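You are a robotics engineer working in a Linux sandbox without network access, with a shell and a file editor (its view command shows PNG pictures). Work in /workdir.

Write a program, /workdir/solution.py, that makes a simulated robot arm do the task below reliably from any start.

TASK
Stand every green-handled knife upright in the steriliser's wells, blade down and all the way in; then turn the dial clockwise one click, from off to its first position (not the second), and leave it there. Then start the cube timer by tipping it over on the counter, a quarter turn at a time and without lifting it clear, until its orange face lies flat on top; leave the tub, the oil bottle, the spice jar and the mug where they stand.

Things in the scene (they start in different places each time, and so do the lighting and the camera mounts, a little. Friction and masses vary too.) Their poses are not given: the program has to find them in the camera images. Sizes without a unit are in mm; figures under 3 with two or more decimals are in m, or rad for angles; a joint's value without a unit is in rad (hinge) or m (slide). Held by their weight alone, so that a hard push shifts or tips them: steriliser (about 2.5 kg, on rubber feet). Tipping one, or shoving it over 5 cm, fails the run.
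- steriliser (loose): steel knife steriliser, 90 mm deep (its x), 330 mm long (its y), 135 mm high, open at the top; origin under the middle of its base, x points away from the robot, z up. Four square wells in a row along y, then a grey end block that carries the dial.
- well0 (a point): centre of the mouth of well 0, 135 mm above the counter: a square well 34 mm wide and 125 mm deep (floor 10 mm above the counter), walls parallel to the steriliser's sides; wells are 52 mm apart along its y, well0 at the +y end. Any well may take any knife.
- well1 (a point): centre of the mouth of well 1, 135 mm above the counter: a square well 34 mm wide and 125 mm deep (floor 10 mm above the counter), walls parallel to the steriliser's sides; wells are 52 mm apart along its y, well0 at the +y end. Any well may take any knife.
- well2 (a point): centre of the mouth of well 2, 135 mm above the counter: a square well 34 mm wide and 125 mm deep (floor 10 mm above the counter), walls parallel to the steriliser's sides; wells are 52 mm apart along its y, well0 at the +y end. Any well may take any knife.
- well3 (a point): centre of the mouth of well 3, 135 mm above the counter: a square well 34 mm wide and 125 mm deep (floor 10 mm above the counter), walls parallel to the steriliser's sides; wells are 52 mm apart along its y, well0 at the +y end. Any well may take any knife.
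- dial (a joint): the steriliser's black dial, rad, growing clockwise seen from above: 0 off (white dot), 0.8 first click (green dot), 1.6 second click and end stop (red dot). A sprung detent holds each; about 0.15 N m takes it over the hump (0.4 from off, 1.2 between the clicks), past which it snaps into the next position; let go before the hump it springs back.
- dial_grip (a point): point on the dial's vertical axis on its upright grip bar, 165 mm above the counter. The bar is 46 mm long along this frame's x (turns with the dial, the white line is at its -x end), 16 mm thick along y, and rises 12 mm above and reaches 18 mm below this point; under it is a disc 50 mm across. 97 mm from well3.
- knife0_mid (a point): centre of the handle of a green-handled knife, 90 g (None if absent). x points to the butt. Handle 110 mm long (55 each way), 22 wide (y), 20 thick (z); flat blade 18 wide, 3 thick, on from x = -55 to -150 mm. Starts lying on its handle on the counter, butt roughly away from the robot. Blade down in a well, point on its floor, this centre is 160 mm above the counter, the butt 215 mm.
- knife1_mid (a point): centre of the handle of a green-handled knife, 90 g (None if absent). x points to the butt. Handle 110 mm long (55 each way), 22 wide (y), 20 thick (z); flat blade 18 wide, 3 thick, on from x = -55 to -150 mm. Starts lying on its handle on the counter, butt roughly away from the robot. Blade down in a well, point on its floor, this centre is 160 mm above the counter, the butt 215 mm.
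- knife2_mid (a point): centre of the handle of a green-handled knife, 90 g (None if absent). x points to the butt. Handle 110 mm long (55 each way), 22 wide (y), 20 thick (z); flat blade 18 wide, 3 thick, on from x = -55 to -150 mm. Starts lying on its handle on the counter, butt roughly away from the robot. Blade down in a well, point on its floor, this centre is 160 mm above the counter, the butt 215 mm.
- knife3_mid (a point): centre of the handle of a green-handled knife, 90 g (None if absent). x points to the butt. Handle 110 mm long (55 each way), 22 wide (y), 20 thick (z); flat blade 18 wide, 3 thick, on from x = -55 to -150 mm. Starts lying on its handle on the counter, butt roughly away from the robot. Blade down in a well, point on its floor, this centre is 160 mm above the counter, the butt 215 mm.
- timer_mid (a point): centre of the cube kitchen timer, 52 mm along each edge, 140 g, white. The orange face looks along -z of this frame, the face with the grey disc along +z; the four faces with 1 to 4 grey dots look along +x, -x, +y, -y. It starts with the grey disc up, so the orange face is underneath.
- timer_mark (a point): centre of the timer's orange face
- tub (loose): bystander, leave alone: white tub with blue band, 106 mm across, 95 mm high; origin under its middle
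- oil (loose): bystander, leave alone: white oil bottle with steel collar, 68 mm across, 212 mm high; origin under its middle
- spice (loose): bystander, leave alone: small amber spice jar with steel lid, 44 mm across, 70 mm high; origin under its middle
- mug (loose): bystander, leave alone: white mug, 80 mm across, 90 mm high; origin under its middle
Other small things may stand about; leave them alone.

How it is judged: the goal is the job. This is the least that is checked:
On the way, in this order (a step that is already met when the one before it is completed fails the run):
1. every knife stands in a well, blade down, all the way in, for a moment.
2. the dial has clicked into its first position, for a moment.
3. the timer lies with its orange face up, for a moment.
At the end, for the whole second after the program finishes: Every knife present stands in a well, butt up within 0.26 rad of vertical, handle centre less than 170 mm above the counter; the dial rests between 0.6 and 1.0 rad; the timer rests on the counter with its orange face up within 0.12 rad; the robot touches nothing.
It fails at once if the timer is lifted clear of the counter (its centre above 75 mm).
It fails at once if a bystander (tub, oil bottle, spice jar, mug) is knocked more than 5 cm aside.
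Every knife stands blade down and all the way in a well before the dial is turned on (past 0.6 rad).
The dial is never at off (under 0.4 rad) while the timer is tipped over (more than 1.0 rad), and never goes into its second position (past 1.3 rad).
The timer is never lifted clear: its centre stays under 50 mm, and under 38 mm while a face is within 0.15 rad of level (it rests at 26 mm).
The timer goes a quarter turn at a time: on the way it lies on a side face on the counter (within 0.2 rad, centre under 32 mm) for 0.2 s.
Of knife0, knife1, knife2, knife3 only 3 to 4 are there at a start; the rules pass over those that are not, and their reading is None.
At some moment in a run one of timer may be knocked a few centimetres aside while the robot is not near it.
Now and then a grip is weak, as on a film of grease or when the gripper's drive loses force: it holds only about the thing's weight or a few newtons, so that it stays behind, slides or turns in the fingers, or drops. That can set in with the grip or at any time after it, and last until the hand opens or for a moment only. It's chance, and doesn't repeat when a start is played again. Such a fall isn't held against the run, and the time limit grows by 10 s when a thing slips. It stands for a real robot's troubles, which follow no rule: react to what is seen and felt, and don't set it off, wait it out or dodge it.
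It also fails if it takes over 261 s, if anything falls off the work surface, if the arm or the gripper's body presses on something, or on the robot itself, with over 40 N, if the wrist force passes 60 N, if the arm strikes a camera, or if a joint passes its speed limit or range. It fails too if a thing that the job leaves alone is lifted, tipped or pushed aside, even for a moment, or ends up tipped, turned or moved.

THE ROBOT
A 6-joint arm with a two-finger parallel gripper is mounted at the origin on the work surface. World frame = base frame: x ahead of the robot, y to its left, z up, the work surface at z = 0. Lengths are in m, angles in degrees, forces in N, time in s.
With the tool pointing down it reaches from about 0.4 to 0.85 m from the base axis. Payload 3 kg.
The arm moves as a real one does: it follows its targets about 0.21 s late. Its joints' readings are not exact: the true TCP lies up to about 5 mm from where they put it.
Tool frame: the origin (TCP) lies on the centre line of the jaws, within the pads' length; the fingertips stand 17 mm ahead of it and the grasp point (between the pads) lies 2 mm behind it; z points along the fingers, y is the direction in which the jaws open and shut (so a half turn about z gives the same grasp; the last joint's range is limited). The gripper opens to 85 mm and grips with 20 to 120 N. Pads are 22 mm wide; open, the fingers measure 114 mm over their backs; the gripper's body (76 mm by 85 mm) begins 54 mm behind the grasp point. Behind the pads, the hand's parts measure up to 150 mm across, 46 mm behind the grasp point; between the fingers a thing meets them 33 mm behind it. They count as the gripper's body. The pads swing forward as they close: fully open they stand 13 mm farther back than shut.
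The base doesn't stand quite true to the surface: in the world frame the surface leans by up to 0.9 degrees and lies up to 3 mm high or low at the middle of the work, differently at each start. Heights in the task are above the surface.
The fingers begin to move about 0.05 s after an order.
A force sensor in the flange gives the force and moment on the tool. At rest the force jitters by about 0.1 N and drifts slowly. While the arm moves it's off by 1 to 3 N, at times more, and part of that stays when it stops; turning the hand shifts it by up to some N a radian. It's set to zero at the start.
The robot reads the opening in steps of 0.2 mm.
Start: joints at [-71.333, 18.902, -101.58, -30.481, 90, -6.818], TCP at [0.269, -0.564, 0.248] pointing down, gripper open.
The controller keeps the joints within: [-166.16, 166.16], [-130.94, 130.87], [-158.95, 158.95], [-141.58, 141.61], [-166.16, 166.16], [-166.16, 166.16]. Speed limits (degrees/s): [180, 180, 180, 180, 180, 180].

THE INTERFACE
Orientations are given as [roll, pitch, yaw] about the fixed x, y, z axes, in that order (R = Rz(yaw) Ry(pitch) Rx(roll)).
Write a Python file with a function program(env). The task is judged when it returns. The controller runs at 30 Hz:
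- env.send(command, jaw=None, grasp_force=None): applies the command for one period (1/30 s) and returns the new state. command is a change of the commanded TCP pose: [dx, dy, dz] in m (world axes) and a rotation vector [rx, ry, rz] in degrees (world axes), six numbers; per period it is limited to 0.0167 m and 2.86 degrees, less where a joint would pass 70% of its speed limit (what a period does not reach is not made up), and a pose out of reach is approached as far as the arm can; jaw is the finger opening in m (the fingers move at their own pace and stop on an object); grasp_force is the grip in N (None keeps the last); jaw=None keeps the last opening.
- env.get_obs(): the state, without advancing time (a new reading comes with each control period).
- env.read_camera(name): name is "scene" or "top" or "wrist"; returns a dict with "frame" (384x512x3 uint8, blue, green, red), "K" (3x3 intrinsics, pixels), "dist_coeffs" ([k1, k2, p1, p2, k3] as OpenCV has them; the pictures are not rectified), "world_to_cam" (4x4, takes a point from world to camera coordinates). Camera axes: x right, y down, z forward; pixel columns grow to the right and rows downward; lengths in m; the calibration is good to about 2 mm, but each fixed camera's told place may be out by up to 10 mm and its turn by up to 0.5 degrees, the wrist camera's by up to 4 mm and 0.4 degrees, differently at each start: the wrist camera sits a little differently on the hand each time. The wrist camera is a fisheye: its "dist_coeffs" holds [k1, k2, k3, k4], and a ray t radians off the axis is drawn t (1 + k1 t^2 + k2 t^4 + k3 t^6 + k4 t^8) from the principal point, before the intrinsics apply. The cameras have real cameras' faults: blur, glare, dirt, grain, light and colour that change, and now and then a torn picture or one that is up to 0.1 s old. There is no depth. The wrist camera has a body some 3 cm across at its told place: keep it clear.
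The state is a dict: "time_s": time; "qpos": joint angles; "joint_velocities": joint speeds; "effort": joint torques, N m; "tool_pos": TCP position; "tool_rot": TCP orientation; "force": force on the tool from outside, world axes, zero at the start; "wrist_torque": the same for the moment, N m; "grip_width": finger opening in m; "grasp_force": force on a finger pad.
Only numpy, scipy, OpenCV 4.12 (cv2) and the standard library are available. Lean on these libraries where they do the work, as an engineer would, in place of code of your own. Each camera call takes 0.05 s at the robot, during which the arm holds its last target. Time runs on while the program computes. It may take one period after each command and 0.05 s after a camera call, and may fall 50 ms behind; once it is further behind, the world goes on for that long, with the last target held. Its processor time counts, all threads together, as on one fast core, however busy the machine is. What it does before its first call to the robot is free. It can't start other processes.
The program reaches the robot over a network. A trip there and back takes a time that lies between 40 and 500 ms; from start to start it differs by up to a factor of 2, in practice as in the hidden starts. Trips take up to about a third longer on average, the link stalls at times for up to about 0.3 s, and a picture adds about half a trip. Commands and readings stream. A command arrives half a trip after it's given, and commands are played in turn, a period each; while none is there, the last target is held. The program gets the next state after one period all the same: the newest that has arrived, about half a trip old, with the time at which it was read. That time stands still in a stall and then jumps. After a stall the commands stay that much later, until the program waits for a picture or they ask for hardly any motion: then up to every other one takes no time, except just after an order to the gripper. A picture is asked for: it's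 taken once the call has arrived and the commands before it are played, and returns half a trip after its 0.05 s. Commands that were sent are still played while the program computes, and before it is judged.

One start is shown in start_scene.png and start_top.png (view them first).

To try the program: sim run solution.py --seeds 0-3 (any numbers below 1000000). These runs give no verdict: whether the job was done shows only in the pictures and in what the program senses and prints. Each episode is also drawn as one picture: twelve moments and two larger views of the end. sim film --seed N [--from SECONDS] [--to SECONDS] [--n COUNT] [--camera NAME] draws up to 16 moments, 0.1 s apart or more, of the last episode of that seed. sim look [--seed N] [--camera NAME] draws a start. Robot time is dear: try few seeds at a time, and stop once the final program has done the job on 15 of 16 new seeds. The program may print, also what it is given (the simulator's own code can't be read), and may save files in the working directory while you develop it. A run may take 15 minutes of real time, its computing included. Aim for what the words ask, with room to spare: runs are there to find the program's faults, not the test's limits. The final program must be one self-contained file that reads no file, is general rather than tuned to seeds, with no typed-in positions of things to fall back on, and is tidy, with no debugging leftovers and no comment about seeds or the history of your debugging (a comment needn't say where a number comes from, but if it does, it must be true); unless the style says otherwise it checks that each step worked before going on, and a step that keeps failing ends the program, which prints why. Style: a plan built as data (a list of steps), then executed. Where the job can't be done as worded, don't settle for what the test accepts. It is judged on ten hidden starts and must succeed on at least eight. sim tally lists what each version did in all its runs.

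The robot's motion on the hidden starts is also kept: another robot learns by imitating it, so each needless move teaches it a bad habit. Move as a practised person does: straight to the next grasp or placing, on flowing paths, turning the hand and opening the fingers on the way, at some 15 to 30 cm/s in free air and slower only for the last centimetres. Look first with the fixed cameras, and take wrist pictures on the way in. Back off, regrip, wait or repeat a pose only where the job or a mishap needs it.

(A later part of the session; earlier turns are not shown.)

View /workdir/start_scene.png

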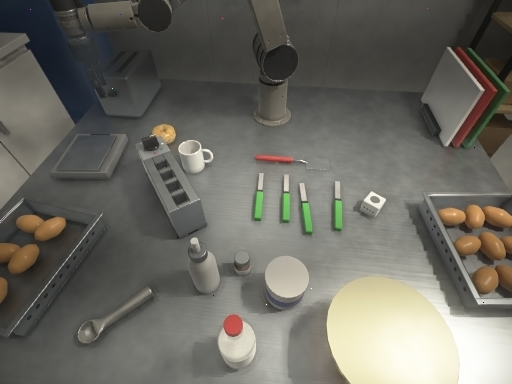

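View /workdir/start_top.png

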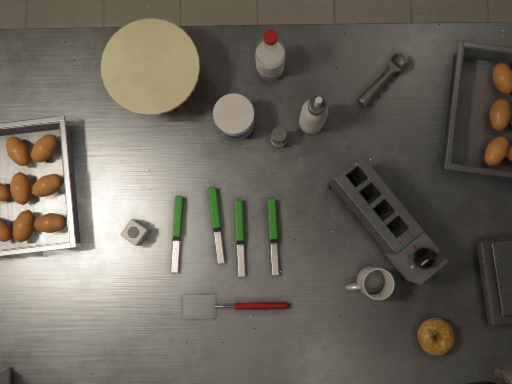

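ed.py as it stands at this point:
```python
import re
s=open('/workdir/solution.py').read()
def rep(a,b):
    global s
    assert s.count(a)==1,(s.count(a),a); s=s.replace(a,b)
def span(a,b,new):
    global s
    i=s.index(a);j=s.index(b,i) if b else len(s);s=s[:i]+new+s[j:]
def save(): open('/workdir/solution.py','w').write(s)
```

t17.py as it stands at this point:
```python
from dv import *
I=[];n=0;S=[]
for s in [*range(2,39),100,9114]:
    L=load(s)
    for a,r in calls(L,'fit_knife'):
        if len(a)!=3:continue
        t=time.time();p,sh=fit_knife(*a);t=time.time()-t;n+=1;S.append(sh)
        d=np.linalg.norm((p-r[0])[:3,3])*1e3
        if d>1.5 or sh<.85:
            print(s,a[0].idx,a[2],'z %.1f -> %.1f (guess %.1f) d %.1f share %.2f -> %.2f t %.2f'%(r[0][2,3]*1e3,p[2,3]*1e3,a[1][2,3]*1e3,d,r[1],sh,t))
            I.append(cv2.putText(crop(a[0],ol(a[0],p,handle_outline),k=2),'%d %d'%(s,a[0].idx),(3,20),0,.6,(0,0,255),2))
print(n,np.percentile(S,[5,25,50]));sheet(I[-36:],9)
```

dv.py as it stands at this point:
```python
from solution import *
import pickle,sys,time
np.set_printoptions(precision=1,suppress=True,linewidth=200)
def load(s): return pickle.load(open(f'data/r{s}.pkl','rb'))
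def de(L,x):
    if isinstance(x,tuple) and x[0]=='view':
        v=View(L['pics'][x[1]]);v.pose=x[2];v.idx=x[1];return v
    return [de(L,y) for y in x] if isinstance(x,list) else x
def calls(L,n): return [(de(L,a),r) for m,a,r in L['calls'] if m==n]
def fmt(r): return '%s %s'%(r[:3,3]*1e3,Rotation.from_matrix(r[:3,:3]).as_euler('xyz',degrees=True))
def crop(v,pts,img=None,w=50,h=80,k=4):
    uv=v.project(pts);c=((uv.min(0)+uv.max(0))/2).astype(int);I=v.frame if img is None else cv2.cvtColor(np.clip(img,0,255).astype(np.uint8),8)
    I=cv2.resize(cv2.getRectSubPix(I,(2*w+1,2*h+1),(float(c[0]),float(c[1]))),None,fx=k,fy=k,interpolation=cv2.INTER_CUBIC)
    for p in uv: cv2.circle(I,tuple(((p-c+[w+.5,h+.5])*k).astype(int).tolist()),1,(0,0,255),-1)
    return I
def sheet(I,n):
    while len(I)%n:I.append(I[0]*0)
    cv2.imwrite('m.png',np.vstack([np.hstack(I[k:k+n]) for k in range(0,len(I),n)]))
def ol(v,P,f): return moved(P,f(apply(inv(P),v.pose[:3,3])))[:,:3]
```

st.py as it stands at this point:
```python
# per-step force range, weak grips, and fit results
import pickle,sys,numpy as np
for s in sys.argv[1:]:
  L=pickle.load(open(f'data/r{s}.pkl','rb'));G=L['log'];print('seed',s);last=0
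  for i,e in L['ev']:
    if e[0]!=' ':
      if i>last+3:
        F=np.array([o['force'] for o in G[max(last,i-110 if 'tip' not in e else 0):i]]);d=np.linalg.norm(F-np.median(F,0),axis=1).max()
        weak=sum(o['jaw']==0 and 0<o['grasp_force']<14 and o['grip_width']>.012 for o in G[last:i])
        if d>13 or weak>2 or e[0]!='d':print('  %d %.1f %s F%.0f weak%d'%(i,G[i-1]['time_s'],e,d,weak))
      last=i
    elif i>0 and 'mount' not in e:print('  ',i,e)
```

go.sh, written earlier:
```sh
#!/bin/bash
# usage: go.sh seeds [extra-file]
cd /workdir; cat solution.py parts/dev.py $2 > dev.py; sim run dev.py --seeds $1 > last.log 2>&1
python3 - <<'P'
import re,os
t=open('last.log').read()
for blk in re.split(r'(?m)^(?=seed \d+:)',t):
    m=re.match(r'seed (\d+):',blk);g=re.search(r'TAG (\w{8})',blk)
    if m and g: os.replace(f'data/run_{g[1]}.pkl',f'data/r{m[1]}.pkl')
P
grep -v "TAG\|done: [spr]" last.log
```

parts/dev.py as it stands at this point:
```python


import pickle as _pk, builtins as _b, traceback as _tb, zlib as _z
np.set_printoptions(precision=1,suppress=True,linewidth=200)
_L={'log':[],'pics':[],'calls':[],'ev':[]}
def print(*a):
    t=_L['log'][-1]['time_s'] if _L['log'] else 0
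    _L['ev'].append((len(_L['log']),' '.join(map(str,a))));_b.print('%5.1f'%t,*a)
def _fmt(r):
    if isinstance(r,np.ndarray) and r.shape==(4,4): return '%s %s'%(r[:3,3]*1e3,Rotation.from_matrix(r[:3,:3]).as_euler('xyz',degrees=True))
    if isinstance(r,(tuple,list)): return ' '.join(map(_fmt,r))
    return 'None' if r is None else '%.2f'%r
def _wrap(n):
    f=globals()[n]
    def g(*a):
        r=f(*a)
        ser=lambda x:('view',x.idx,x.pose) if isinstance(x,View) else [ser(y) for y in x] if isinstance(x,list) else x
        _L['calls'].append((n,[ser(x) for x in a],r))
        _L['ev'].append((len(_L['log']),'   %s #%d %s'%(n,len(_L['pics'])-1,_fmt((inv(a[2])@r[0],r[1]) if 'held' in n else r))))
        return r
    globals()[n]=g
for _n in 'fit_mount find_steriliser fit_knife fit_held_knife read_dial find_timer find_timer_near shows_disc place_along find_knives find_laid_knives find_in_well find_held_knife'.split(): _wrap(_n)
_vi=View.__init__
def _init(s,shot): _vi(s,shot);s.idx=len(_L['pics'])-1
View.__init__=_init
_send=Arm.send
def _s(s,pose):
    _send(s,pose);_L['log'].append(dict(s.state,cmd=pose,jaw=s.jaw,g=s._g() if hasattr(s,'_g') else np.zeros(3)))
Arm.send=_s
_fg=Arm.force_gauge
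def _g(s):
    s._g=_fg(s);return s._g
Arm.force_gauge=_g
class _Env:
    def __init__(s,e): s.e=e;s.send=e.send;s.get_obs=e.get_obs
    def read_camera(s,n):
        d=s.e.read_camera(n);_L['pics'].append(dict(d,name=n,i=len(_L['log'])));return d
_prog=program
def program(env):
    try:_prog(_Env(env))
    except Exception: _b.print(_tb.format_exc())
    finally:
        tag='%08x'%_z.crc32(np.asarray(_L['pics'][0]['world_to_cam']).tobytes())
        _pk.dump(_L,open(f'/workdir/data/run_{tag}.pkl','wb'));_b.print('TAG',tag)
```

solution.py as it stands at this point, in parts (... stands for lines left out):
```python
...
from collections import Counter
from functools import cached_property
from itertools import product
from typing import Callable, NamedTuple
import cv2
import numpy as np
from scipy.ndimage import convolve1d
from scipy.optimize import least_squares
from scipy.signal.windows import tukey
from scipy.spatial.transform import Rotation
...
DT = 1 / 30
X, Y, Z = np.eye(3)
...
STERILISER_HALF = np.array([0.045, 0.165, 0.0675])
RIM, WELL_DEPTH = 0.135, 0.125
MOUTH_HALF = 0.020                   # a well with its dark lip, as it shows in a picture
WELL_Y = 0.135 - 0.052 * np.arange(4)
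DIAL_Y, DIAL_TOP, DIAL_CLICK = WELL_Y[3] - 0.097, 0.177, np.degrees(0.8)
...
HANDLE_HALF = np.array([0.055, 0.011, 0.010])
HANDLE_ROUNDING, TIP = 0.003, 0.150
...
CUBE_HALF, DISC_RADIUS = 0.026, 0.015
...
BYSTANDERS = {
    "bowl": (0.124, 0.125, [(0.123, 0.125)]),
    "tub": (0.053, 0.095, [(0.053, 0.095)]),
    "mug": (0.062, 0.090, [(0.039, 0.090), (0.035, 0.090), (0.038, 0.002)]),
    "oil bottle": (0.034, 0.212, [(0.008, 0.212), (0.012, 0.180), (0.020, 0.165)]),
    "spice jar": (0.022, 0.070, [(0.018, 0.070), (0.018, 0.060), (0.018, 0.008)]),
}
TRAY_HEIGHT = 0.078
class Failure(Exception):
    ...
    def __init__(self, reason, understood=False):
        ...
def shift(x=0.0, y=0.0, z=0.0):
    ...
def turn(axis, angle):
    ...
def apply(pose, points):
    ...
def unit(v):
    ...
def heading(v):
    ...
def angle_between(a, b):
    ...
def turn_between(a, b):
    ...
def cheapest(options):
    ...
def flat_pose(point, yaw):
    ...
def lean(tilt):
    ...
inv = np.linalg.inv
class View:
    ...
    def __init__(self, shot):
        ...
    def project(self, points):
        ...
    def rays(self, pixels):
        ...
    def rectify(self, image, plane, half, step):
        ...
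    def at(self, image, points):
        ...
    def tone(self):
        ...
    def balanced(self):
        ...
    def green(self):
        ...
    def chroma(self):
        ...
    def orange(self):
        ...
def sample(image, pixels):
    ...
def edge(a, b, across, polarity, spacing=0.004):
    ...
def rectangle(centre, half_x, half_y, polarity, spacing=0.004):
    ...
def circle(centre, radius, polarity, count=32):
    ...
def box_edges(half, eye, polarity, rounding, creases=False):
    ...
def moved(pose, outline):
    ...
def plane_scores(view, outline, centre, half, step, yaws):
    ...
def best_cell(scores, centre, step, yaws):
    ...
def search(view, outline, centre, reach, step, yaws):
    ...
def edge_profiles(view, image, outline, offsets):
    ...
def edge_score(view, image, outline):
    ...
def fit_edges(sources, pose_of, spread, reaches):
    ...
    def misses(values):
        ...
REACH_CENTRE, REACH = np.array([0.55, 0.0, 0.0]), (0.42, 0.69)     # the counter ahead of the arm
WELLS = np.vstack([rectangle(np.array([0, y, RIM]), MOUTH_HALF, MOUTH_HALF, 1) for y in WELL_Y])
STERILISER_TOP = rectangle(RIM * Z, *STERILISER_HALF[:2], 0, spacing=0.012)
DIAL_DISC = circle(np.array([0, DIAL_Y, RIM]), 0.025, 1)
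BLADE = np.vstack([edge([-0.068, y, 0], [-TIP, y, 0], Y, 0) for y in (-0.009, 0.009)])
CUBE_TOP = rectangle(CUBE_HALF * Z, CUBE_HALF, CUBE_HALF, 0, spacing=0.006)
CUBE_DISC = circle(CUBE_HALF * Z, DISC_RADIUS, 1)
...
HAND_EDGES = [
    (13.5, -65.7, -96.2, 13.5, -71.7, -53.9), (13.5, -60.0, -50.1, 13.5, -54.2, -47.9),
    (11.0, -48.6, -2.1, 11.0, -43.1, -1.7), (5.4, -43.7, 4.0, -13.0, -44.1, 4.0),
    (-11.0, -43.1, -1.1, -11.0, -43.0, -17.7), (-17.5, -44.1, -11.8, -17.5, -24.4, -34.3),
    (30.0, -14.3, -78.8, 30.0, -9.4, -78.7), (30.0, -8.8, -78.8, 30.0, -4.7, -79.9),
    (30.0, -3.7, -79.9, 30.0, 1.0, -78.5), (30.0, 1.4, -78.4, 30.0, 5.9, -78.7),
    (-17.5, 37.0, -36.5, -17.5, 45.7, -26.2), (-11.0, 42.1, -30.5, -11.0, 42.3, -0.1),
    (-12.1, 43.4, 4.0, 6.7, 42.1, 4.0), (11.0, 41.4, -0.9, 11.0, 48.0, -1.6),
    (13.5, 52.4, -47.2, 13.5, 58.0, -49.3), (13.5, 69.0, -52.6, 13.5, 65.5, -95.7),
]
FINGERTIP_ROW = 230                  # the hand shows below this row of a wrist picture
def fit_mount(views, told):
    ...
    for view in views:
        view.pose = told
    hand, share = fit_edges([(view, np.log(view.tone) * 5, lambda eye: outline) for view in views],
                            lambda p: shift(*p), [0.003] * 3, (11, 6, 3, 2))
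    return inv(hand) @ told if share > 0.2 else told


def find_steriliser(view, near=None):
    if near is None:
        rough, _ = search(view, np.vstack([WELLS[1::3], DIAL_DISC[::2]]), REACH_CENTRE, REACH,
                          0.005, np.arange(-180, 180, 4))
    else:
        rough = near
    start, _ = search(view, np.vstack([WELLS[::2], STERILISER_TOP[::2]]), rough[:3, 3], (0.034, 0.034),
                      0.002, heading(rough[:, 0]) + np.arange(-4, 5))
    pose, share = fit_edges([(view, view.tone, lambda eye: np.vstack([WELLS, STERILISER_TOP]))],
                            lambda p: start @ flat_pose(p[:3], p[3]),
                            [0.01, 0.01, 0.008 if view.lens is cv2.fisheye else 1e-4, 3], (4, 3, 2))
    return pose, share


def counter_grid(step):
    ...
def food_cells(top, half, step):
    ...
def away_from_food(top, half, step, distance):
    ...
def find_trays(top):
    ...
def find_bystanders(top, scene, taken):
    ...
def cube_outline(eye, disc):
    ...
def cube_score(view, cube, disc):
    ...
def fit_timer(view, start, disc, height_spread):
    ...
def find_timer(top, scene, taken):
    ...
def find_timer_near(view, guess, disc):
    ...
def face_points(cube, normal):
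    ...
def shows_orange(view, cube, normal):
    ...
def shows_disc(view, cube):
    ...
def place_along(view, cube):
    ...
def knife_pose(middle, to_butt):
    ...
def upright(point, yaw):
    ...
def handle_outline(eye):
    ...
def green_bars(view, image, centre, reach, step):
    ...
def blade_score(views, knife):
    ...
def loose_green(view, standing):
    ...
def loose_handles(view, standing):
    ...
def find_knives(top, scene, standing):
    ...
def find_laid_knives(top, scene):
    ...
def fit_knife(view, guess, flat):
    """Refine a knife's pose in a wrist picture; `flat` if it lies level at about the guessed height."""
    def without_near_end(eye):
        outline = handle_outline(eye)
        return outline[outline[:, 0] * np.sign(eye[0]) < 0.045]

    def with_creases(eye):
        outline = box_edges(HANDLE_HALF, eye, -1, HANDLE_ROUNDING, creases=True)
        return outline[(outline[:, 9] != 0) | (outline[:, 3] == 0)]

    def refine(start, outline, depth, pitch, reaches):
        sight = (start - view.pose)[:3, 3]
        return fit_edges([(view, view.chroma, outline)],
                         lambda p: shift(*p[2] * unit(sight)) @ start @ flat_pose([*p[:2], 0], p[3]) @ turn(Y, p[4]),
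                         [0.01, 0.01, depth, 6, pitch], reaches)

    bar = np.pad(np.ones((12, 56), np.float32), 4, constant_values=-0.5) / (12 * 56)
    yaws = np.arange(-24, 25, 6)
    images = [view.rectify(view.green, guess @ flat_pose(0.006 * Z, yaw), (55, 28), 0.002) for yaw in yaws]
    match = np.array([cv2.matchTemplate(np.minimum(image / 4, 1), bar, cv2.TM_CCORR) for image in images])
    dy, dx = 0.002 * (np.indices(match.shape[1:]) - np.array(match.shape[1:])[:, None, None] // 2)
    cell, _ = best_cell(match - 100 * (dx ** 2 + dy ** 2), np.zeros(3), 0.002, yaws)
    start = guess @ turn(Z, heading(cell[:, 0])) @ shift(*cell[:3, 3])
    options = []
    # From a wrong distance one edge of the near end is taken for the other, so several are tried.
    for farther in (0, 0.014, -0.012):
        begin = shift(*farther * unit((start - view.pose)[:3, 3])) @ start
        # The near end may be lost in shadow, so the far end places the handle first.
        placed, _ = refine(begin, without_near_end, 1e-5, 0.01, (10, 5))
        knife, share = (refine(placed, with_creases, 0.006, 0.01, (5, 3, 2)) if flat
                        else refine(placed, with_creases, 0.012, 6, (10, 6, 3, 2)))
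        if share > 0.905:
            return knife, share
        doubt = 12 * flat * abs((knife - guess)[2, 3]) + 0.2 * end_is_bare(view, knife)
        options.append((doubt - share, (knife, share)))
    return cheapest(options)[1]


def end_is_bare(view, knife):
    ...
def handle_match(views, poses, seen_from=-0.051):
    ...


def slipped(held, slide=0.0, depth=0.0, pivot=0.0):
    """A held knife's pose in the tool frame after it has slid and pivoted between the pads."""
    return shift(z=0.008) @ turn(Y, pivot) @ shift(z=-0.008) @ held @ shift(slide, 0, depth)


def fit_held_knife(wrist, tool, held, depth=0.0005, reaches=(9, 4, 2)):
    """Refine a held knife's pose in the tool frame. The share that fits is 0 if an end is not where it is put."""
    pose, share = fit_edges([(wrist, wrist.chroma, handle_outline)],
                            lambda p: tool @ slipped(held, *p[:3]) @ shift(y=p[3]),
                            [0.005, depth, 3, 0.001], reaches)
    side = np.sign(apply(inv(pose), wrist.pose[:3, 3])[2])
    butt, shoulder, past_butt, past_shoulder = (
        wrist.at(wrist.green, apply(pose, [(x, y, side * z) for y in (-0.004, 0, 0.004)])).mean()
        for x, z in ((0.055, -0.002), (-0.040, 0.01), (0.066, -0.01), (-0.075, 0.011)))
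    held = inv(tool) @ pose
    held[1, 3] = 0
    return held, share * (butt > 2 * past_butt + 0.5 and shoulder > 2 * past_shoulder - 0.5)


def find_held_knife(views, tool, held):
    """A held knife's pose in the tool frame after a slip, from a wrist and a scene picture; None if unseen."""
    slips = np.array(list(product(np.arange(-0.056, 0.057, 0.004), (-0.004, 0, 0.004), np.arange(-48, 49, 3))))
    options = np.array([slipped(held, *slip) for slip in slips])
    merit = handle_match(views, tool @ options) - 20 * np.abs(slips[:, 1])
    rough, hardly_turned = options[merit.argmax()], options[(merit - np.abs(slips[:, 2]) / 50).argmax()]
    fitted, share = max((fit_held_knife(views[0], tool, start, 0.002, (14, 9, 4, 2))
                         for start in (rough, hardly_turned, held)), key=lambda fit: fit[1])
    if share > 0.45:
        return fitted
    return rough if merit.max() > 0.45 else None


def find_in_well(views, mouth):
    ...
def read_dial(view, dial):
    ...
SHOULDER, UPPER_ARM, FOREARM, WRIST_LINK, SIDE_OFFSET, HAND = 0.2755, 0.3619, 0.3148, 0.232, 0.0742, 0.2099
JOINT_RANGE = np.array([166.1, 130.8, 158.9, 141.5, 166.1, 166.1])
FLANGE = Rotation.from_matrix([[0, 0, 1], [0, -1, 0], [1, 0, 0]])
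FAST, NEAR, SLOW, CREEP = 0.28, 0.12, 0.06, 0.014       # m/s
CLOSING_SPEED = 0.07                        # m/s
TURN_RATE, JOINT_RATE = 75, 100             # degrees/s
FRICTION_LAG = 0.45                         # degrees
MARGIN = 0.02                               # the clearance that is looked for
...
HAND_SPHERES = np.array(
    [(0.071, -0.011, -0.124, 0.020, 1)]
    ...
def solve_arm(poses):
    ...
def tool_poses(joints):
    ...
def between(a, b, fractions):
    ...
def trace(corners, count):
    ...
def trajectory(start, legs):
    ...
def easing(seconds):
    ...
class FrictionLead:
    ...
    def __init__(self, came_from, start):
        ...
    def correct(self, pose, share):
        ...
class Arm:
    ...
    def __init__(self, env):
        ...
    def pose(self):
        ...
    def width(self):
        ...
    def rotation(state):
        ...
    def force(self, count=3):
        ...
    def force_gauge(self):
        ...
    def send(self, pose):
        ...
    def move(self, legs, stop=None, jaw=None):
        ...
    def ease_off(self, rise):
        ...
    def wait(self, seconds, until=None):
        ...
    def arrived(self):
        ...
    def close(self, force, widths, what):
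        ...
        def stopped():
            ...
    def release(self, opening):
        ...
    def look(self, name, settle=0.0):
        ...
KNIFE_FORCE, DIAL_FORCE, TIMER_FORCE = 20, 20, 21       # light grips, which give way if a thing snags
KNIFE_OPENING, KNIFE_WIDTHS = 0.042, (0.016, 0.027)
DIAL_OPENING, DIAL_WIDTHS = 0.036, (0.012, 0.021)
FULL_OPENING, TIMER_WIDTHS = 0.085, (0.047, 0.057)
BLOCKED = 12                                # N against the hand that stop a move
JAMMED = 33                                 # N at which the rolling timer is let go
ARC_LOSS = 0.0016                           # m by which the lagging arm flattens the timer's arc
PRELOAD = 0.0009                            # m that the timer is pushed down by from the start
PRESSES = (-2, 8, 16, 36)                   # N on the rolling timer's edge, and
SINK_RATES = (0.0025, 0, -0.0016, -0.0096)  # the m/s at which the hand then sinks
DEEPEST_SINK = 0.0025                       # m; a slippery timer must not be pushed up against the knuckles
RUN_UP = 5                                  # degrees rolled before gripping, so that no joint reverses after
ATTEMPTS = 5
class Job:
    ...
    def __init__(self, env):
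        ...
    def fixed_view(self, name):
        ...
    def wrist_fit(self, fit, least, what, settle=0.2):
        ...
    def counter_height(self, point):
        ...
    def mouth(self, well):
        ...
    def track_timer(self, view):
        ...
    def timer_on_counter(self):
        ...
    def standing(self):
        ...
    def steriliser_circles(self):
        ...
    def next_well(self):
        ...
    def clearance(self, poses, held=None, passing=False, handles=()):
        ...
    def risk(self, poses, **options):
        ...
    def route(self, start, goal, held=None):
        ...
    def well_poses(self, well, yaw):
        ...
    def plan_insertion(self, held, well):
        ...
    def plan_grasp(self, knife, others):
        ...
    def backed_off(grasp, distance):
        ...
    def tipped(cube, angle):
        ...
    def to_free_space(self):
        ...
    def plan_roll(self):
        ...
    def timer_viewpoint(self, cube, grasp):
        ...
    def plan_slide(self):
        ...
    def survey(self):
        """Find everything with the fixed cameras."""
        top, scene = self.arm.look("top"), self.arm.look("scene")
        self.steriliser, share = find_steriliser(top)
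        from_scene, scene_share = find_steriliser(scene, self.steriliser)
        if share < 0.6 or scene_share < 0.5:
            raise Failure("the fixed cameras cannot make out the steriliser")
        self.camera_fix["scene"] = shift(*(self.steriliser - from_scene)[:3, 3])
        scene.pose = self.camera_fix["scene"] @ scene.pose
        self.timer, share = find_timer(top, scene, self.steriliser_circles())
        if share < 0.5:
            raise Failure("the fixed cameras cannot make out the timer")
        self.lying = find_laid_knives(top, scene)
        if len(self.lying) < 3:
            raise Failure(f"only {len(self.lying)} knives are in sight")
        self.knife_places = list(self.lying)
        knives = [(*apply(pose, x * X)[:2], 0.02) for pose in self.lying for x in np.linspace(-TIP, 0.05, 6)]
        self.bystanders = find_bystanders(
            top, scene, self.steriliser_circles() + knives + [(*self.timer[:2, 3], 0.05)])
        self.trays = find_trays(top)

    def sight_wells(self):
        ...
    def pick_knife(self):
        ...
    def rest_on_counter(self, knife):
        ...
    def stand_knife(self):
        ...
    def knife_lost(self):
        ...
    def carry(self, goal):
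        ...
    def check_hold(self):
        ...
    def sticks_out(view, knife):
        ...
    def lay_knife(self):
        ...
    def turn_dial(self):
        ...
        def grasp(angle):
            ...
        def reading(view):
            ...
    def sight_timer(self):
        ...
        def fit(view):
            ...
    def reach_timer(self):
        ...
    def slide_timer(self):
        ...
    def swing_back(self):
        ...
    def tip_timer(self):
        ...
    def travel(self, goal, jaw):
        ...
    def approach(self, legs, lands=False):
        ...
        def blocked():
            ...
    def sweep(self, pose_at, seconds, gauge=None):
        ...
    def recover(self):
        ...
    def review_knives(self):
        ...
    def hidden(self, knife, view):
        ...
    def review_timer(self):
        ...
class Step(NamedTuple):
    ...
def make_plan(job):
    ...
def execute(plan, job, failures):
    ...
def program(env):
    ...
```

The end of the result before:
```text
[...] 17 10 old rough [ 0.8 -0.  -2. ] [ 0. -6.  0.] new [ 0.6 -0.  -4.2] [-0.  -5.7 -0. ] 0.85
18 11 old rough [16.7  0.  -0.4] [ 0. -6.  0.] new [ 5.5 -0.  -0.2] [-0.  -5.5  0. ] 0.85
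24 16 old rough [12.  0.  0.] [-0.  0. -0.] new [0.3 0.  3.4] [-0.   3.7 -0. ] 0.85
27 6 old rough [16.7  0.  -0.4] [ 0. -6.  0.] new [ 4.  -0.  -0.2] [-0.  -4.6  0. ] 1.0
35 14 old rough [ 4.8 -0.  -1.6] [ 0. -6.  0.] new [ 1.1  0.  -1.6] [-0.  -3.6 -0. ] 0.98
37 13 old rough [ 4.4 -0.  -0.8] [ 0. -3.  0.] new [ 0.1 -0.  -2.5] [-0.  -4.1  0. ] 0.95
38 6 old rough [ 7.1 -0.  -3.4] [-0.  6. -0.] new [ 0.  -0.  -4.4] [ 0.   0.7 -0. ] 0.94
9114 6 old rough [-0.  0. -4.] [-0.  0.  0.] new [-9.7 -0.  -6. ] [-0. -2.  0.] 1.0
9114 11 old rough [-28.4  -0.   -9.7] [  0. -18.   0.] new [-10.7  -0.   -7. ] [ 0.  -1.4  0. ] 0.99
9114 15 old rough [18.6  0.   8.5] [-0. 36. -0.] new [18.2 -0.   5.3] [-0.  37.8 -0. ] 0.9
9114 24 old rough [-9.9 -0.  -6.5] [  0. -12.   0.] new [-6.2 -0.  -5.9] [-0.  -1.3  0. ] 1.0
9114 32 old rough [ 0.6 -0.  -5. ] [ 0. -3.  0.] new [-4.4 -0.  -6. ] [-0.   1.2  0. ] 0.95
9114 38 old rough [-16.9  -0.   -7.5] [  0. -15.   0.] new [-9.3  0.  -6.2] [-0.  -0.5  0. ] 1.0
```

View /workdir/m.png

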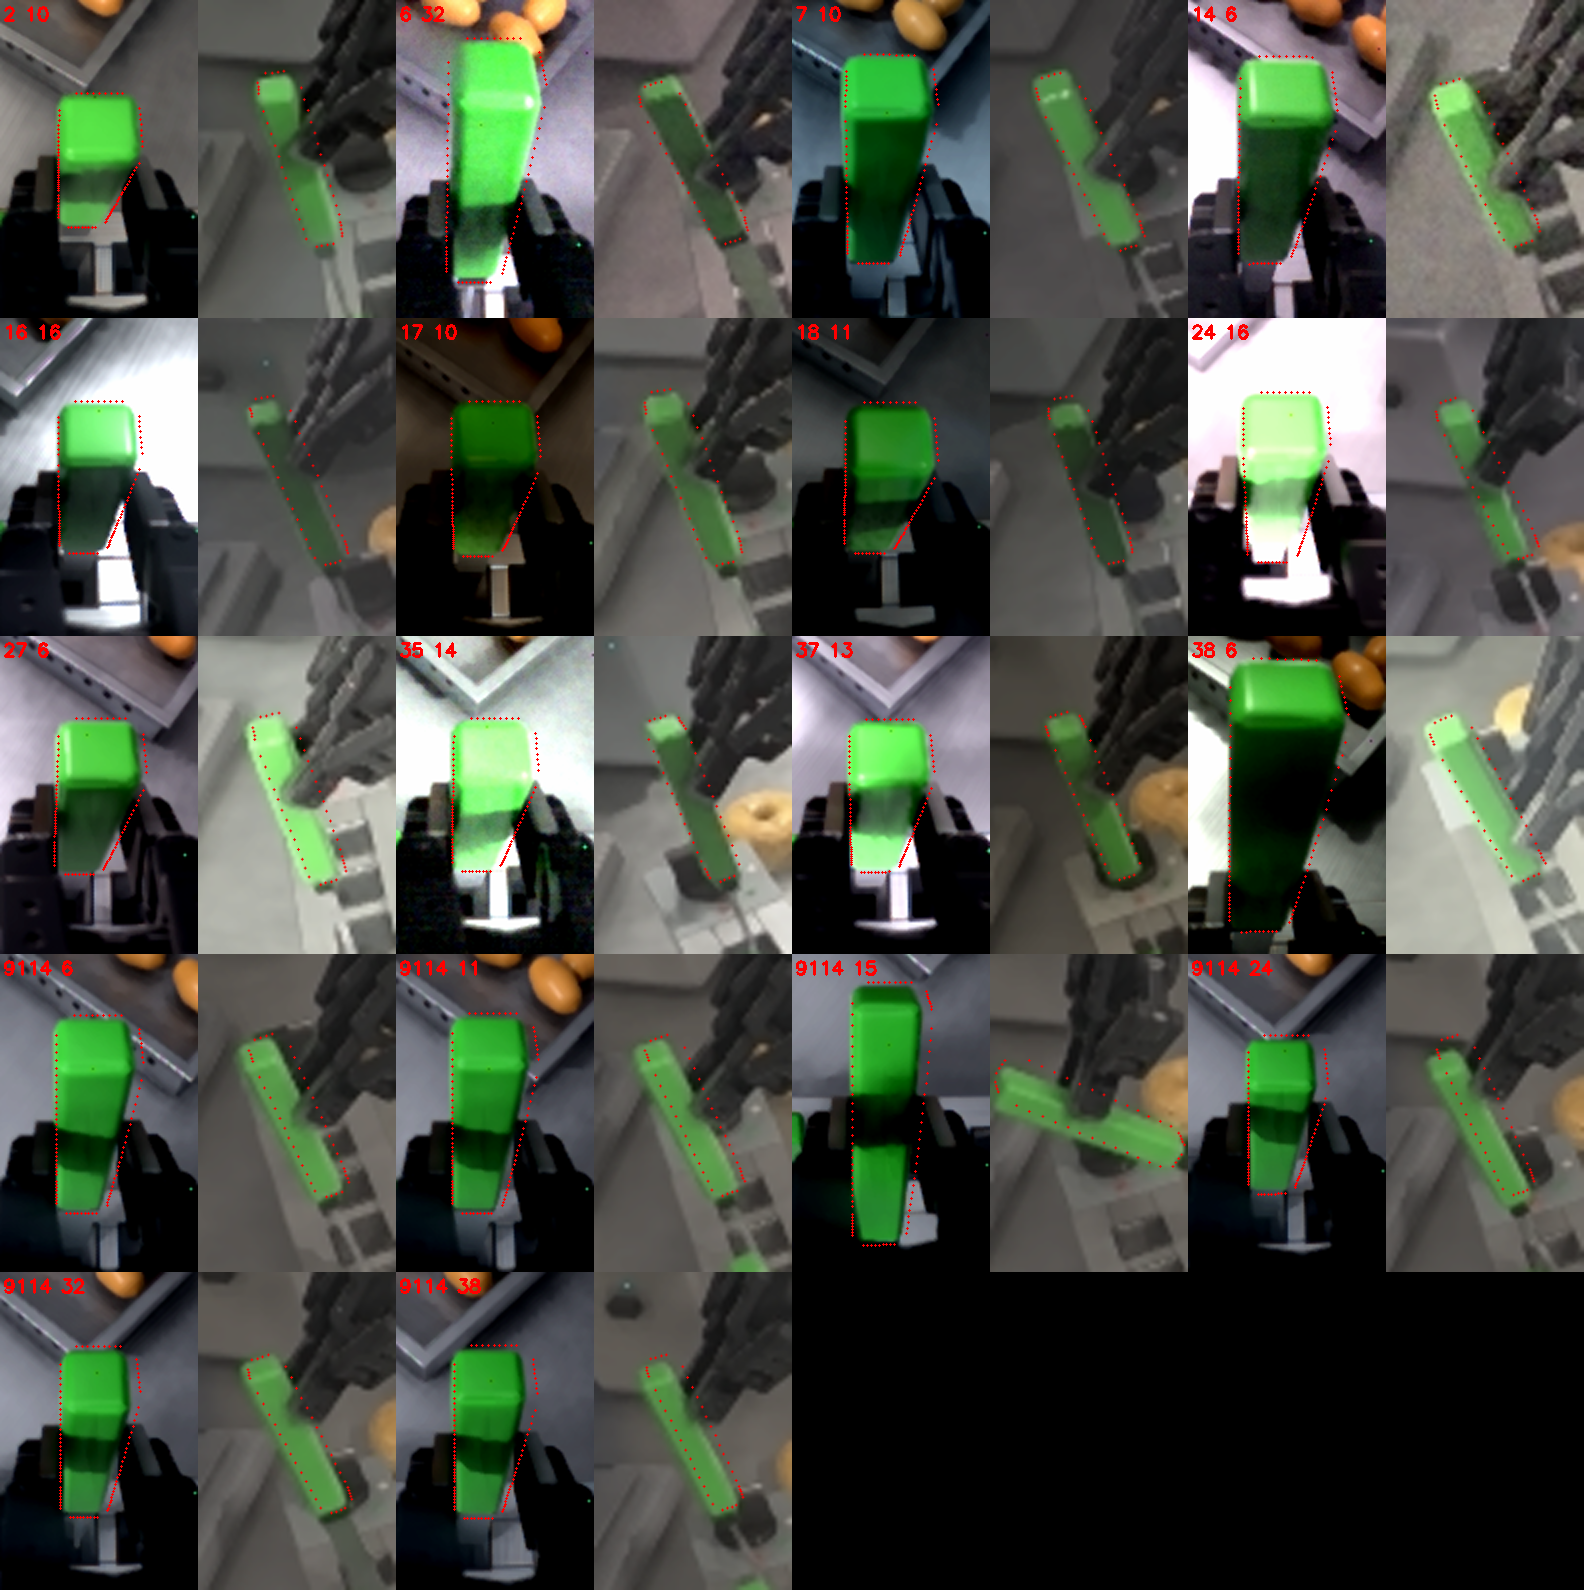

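```bash
cd /workdir && python3 - <<'E'
from ed import *
rep('''    # From a wrong distance one edge of the near end is taken for the other, so several are tried.
    for farther in (0, 0.014, -0.012):''','''    # From too near a start the near end's upper edge settles on its lower one, so a doubtful fit is tried again.
    for farther in (0, 0.014):''')
rep('''        if share > 0.905:
            return knife, share
''','')
rep('''        options.append((doubt - share, (knife, share)))
''','''        options.append((doubt - share, (knife, share)))
        if share - doubt > 0.82:
            break
''')
save()
E
python3 t17.py; awk 'length>120' solution.py
python3 - <<'E'
t=open('/workdir/parts/dev.py').read()
t=t.replace("(inv(a[2])@r[0],r[1]) if 'held' in n else r","(inv(a[2])@r[0],r[1]) if 'fit_held' in n else inv(a[2])@r if 'held' in n and r is not None else r")
open('/workdir/parts/dev.py','w').write(t)
E
python3 - <<'E'
from dv import *
for s in [*range(12,39),100,9114]:
    L=load(s);K=calls(L,'fit_knife')
    print(s,'ster %.1f'%(calls(L,'find_steriliser')[-1][1][0][2,3]*1e3),['%.1f>%.1f'%(a[1][2,3]*1e3-10,fit_knife(*a)[0][2,3]*1e3-10) for a,r in K[:4]],['%.1f'%((inv(a[2])@r[0])[0,3]*1e3) for a,r in calls(L,'fit_held_knife')[:3]])
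E
./go.sh 114; python3 st.py 114
```

```text
5 7 True z 12.6 -> 12.6 (guess 12.4) d 0.0 share 0.83 -> 0.83 t 0.03
5 11 True z 13.9 -> 13.9 (guess 14.6) d 0.0 share 0.82 -> 0.82 t 0.06
17 4 True z 14.7 -> 14.7 (guess 12.5) d 0.0 share 0.80 -> 0.80 t 0.06
17 13 True z 17.0 -> 17.0 (guess 18.1) d 0.0 share 0.83 -> 0.83 t 0.03
19 7 True z 13.7 -> 13.7 (guess 14.0) d 0.0 share 0.84 -> 0.84 t 0.04
20 4 True z 11.2 -> 9.2 (guess 15.6) d 3.0 share 0.73 -> 0.76 t 0.05
20 7 True z 7.9 -> 6.3 (guess 13.4) d 2.3 share 0.76 -> 0.78 t 0.06
20 10 True z 6.4 -> 6.4 (guess 10.9) d 0.0 share 0.83 -> 0.83 t 0.06
20 14 True z 6.2 -> 6.2 (guess 9.0) d 0.0 share 0.74 -> 0.74 t 0.06
31 4 True z 11.0 -> 11.0 (guess 13.0) d 0.0 share 0.81 -> 0.81 t 0.06
32 7 True z 16.2 -> 16.2 (guess 14.0) d 0.0 share 0.80 -> 0.80 t 0.06
32 11 True z 16.8 -> 16.8 (guess 16.2) d 0.0 share 0.84 -> 0.84 t 0.03
35 8 True z 11.4 -> 11.4 (guess 14.8) d 0.0 share 0.59 -> 0.59 t 0.06
9114 4 True z 18.1 -> 8.4 (guess 15.4) d 15.3 share 0.82 -> 0.91 t 0.06
9114 9 True z 21.0 -> 7.9 (guess 18.8) d 23.0 share 0.75 -> 0.91 t 0.06
9114 21 True z 21.2 -> 7.6 (guess 21.2) d 24.1 share 0.75 -> 0.91 t 0.06
9114 35 True z 20.4 -> 7.1 (guess 21.5) d 23.2 share 0.76 -> 0.91 t 0.06
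9114 42 False z 73.7 -> 60.4 (guess 113.5) d 13.4 share 0.29 -> 0.30 t 0.07
9114 43 False z 70.5 -> 56.3 (guess 113.5) d 14.2 share 0.29 -> 0.30 t 0.08
9114 44 False z 72.1 -> 72.1 (guess 113.5) d 0.0 share 0.29 -> 0.29 t 0.08
9114 49 True z 22.3 -> 7.3 (guess 21.6) d 27.4 share 0.75 -> 0.96 t 0.06
161 [0.8 0.9 0.9]
12 ster 6.5 ['6.7>6.5', '7.6>5.3', '7.2>4.5', '6.5>2.0'] ['0.4', '-0.1', '-0.3']
13 ster 3.1 ['4.0>7.0', '7.9>6.7', '8.6>7.2'] ['1.2', '1.4', '0.6']
14 ster 5.7 ['6.0>3.4', '5.1>1.7', '3.4>0.3', '2.8>0.1'] ['4.0', '-8.4', '1.3']
15 ster -2.0 ['0.6>0.0', '1.9>0.7', '2.7>1.7', '3.4>2.3'] ['1.3', '2.1', '2.1']
16 ster 9.3 ['8.7>6.2', '7.6>6.2', '7.4>8.1', '8.2>7.3'] ['0.6', '0.6', '1.0']
17 ster 0.8 ['2.5>4.7', '6.0>6.9', '8.1>7.0', '8.5>7.4'] ['-0.4', '4.4', '3.6']
18 ster 3.2 ['4.3>2.0', '4.1>2.3', '4.0>1.8', '3.4>2.2'] ['0.5', '2.0', '-13.3']
19 ster 1.1 ['2.8>2.3', '4.0>3.7', '5.2>4.6'] ['-1.6', '-1.4', '-1.5']
20 ster 4.9 ['5.6>-0.8', '3.4>-3.7', '0.9>-3.6', '-1.0>-3.8'] ['0.2', '-0.4', '-1.0']
21 ster 5.6 ['5.9>6.1', '7.3>5.0', '7.0>5.1', '6.8>4.6'] ['2.2', '1.8', '2.7']
22 ster 3.1 ['4.1>-0.0', '2.2>-0.5', '1.4>-1.4', '0.6>-0.8'] ['-0.1', '0.2', '-0.3']
23 ster 9.2 ['8.6>7.0', '7.8>5.3', '6.9>4.3'] ['2.3', '2.2', '2.3']
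24 ster 0.5 ['2.4>2.2', '3.8>2.8', '4.5>3.9', '5.4>3.9'] ['0.5', '-0.6', '-0.5']
25 ster 6.1 ['6.3>4.2', '5.9>2.9', '4.9>2.2', '4.1>2.4'] ['1.6', '1.1', '1.1']
26 ster 3.4 ['4.4>2.0', '4.1>1.4', '3.6>3.2', '4.2>2.7'] ['0.1', '1.4', '1.3']
27 ster 4.8 ['5.0>3.7', '5.2>4.7', '5.9>5.0'] ['1.1', '-13.1', '-1.1']
28 ster 6.8 ['6.3>4.4', '6.0>3.3', '5.1>2.7'] ['0.1', '-0.6', '-1.1']
29 ster 9.4 ['8.8>4.1', '6.1>2.0', '3.8>-0.1', '3.0>-0.2'] ['0.1', '0.9', '-1.1']
30 ster 5.1 ['5.6>1.8', '3.9>-0.7', '1.3>0.2'] ['-0.6', '-1.4', '-1.9']
31 ster 1.5 ['3.0>1.0', '2.9>-1.1', '1.9>3.4', '2.9>-0.1'] ['0.7', '1.2', '1.4']
32 ster 4.3 ['4.7>2.4', '4.0>6.2', '6.2>6.8'] ['0.6', '-0.5', '0.1']
33 ster 2.6 ['3.9>5.5', '6.6>1.3', '4.8>1.7'] ['0.8', '2.6', '2.5']
34 ster 0.9 ['2.7>-0.6', '1.6>-0.4', '1.5>-0.2', '1.4>-0.4'] ['0.6', '0.5', '1.0']
35 ster 1.6 ['3.0>2.4', '4.1>3.5', '4.8>1.4', '4.3>3.9'] ['2.1', '1.5', '1.7']
36 ster 8.0 ['7.7>5.3', '6.9>4.8', '5.7>4.9'] ['0.7', '1.2', '0.9']
37 ster 5.8 ['6.2>0.8', '3.2>-0.4', '0.7>-2.8'] ['-0.7', '-1.3', '1.3']
38 ster 8.1 ['7.7>3.6', '6.1>2.1', '3.5>-0.5', '1.6>-1.4'] ['0.9', '-2.9', '0.2']
100 ster 2.8 ['4.0>2.8', '4.4>2.9', '4.6>3.3'] ['0.3', '1.2', '1.4']
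9114 ster 4.8 ['5.4>-1.6', '8.8>-2.1', '11.2>-2.4', '9.0>3.6'] ['-1.8', '-6.7', '-1.2']
seed 114: ran (70.84 s, 0.97 s of it while the program computed)
  peaks (forces smoothed over 0.04 s; joint_speed as a share of its limit): {'wrist_N': 22.27, 'joint_speed': 0.56}
     69.4 the job is done
1 run
seed 114
   63    find_steriliser #3 [ 544.1 -314.9    4.6] [  0.    0.  -56.4] 0.89
   113    fit_knife #4 [551.6   2.5   8.2] [  0.    0.  -10.2] 0.91
   235    fit_held_knife #5 [-0.6  0.  -0.1] [-0.  -0.6  0. ] 1.00
   379    fit_knife #7 [565.1  71.6   7.8] [0.  0.  9.3] 0.91
   506    fit_held_knife #8 [-1.  -0.  -0.3] [-0.  -0.7 -0. ] 1.00
   649    fit_knife #10 [548.8 153.6   7. ] [ 0.  -0.  -2.5] 0.92
   783    find_timer_near #11 [440.4 364.1  26. ] [0.  0.  4.6] 1.00
   783    shows_disc #11 1.00
   783    fit_held_knife #12 [ 1.6 -0.  -1.8] [ 0.  -5.2 -0. ] 1.00
   789    fit_held_knife #14 [-9.5  0.  -0.3] [ 0.  -2.2  0. ] 1.00
   789    fit_held_knife #14 [-15.2   0.   -0.3] [-0.  -5.3  0. ] 0.99
   789    fit_held_knife #14 [-0.3 -0.  -2.8] [-0. -5.  0.] 1.00
   789    find_held_knife #14 [ 2.9  0.  -1.2] [ 0.  -5.2  0. ]
   1048    fit_knife #16 [562.  232.2   6.3] [ 0.   0.  -0.2] 0.96
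   1191    fit_held_knife #17 [-1.8 -0.  -0.1] [ 0.  -0.2 -0. ] 0.99
   1316    find_timer_near #20 [504.5 366.7  26. ] [0.  0.  1.4] 0.93
   1316    shows_disc #20 1.00
   1410    read_dial #21 50.00 5.16
  1410 50.6 done: turn the dial one click F18 weak1
   1524    find_timer_near #22 [507.8 367.7  20.6] [0.  0.  3.5] 0.97
   1715    shows_disc #23 1.00
   1778    place_along #24 [511.1 313.1  20.6] [  0.    0.  -86.5]
  1958 69.4 done: tip the timer orange face up F20 weak0
```

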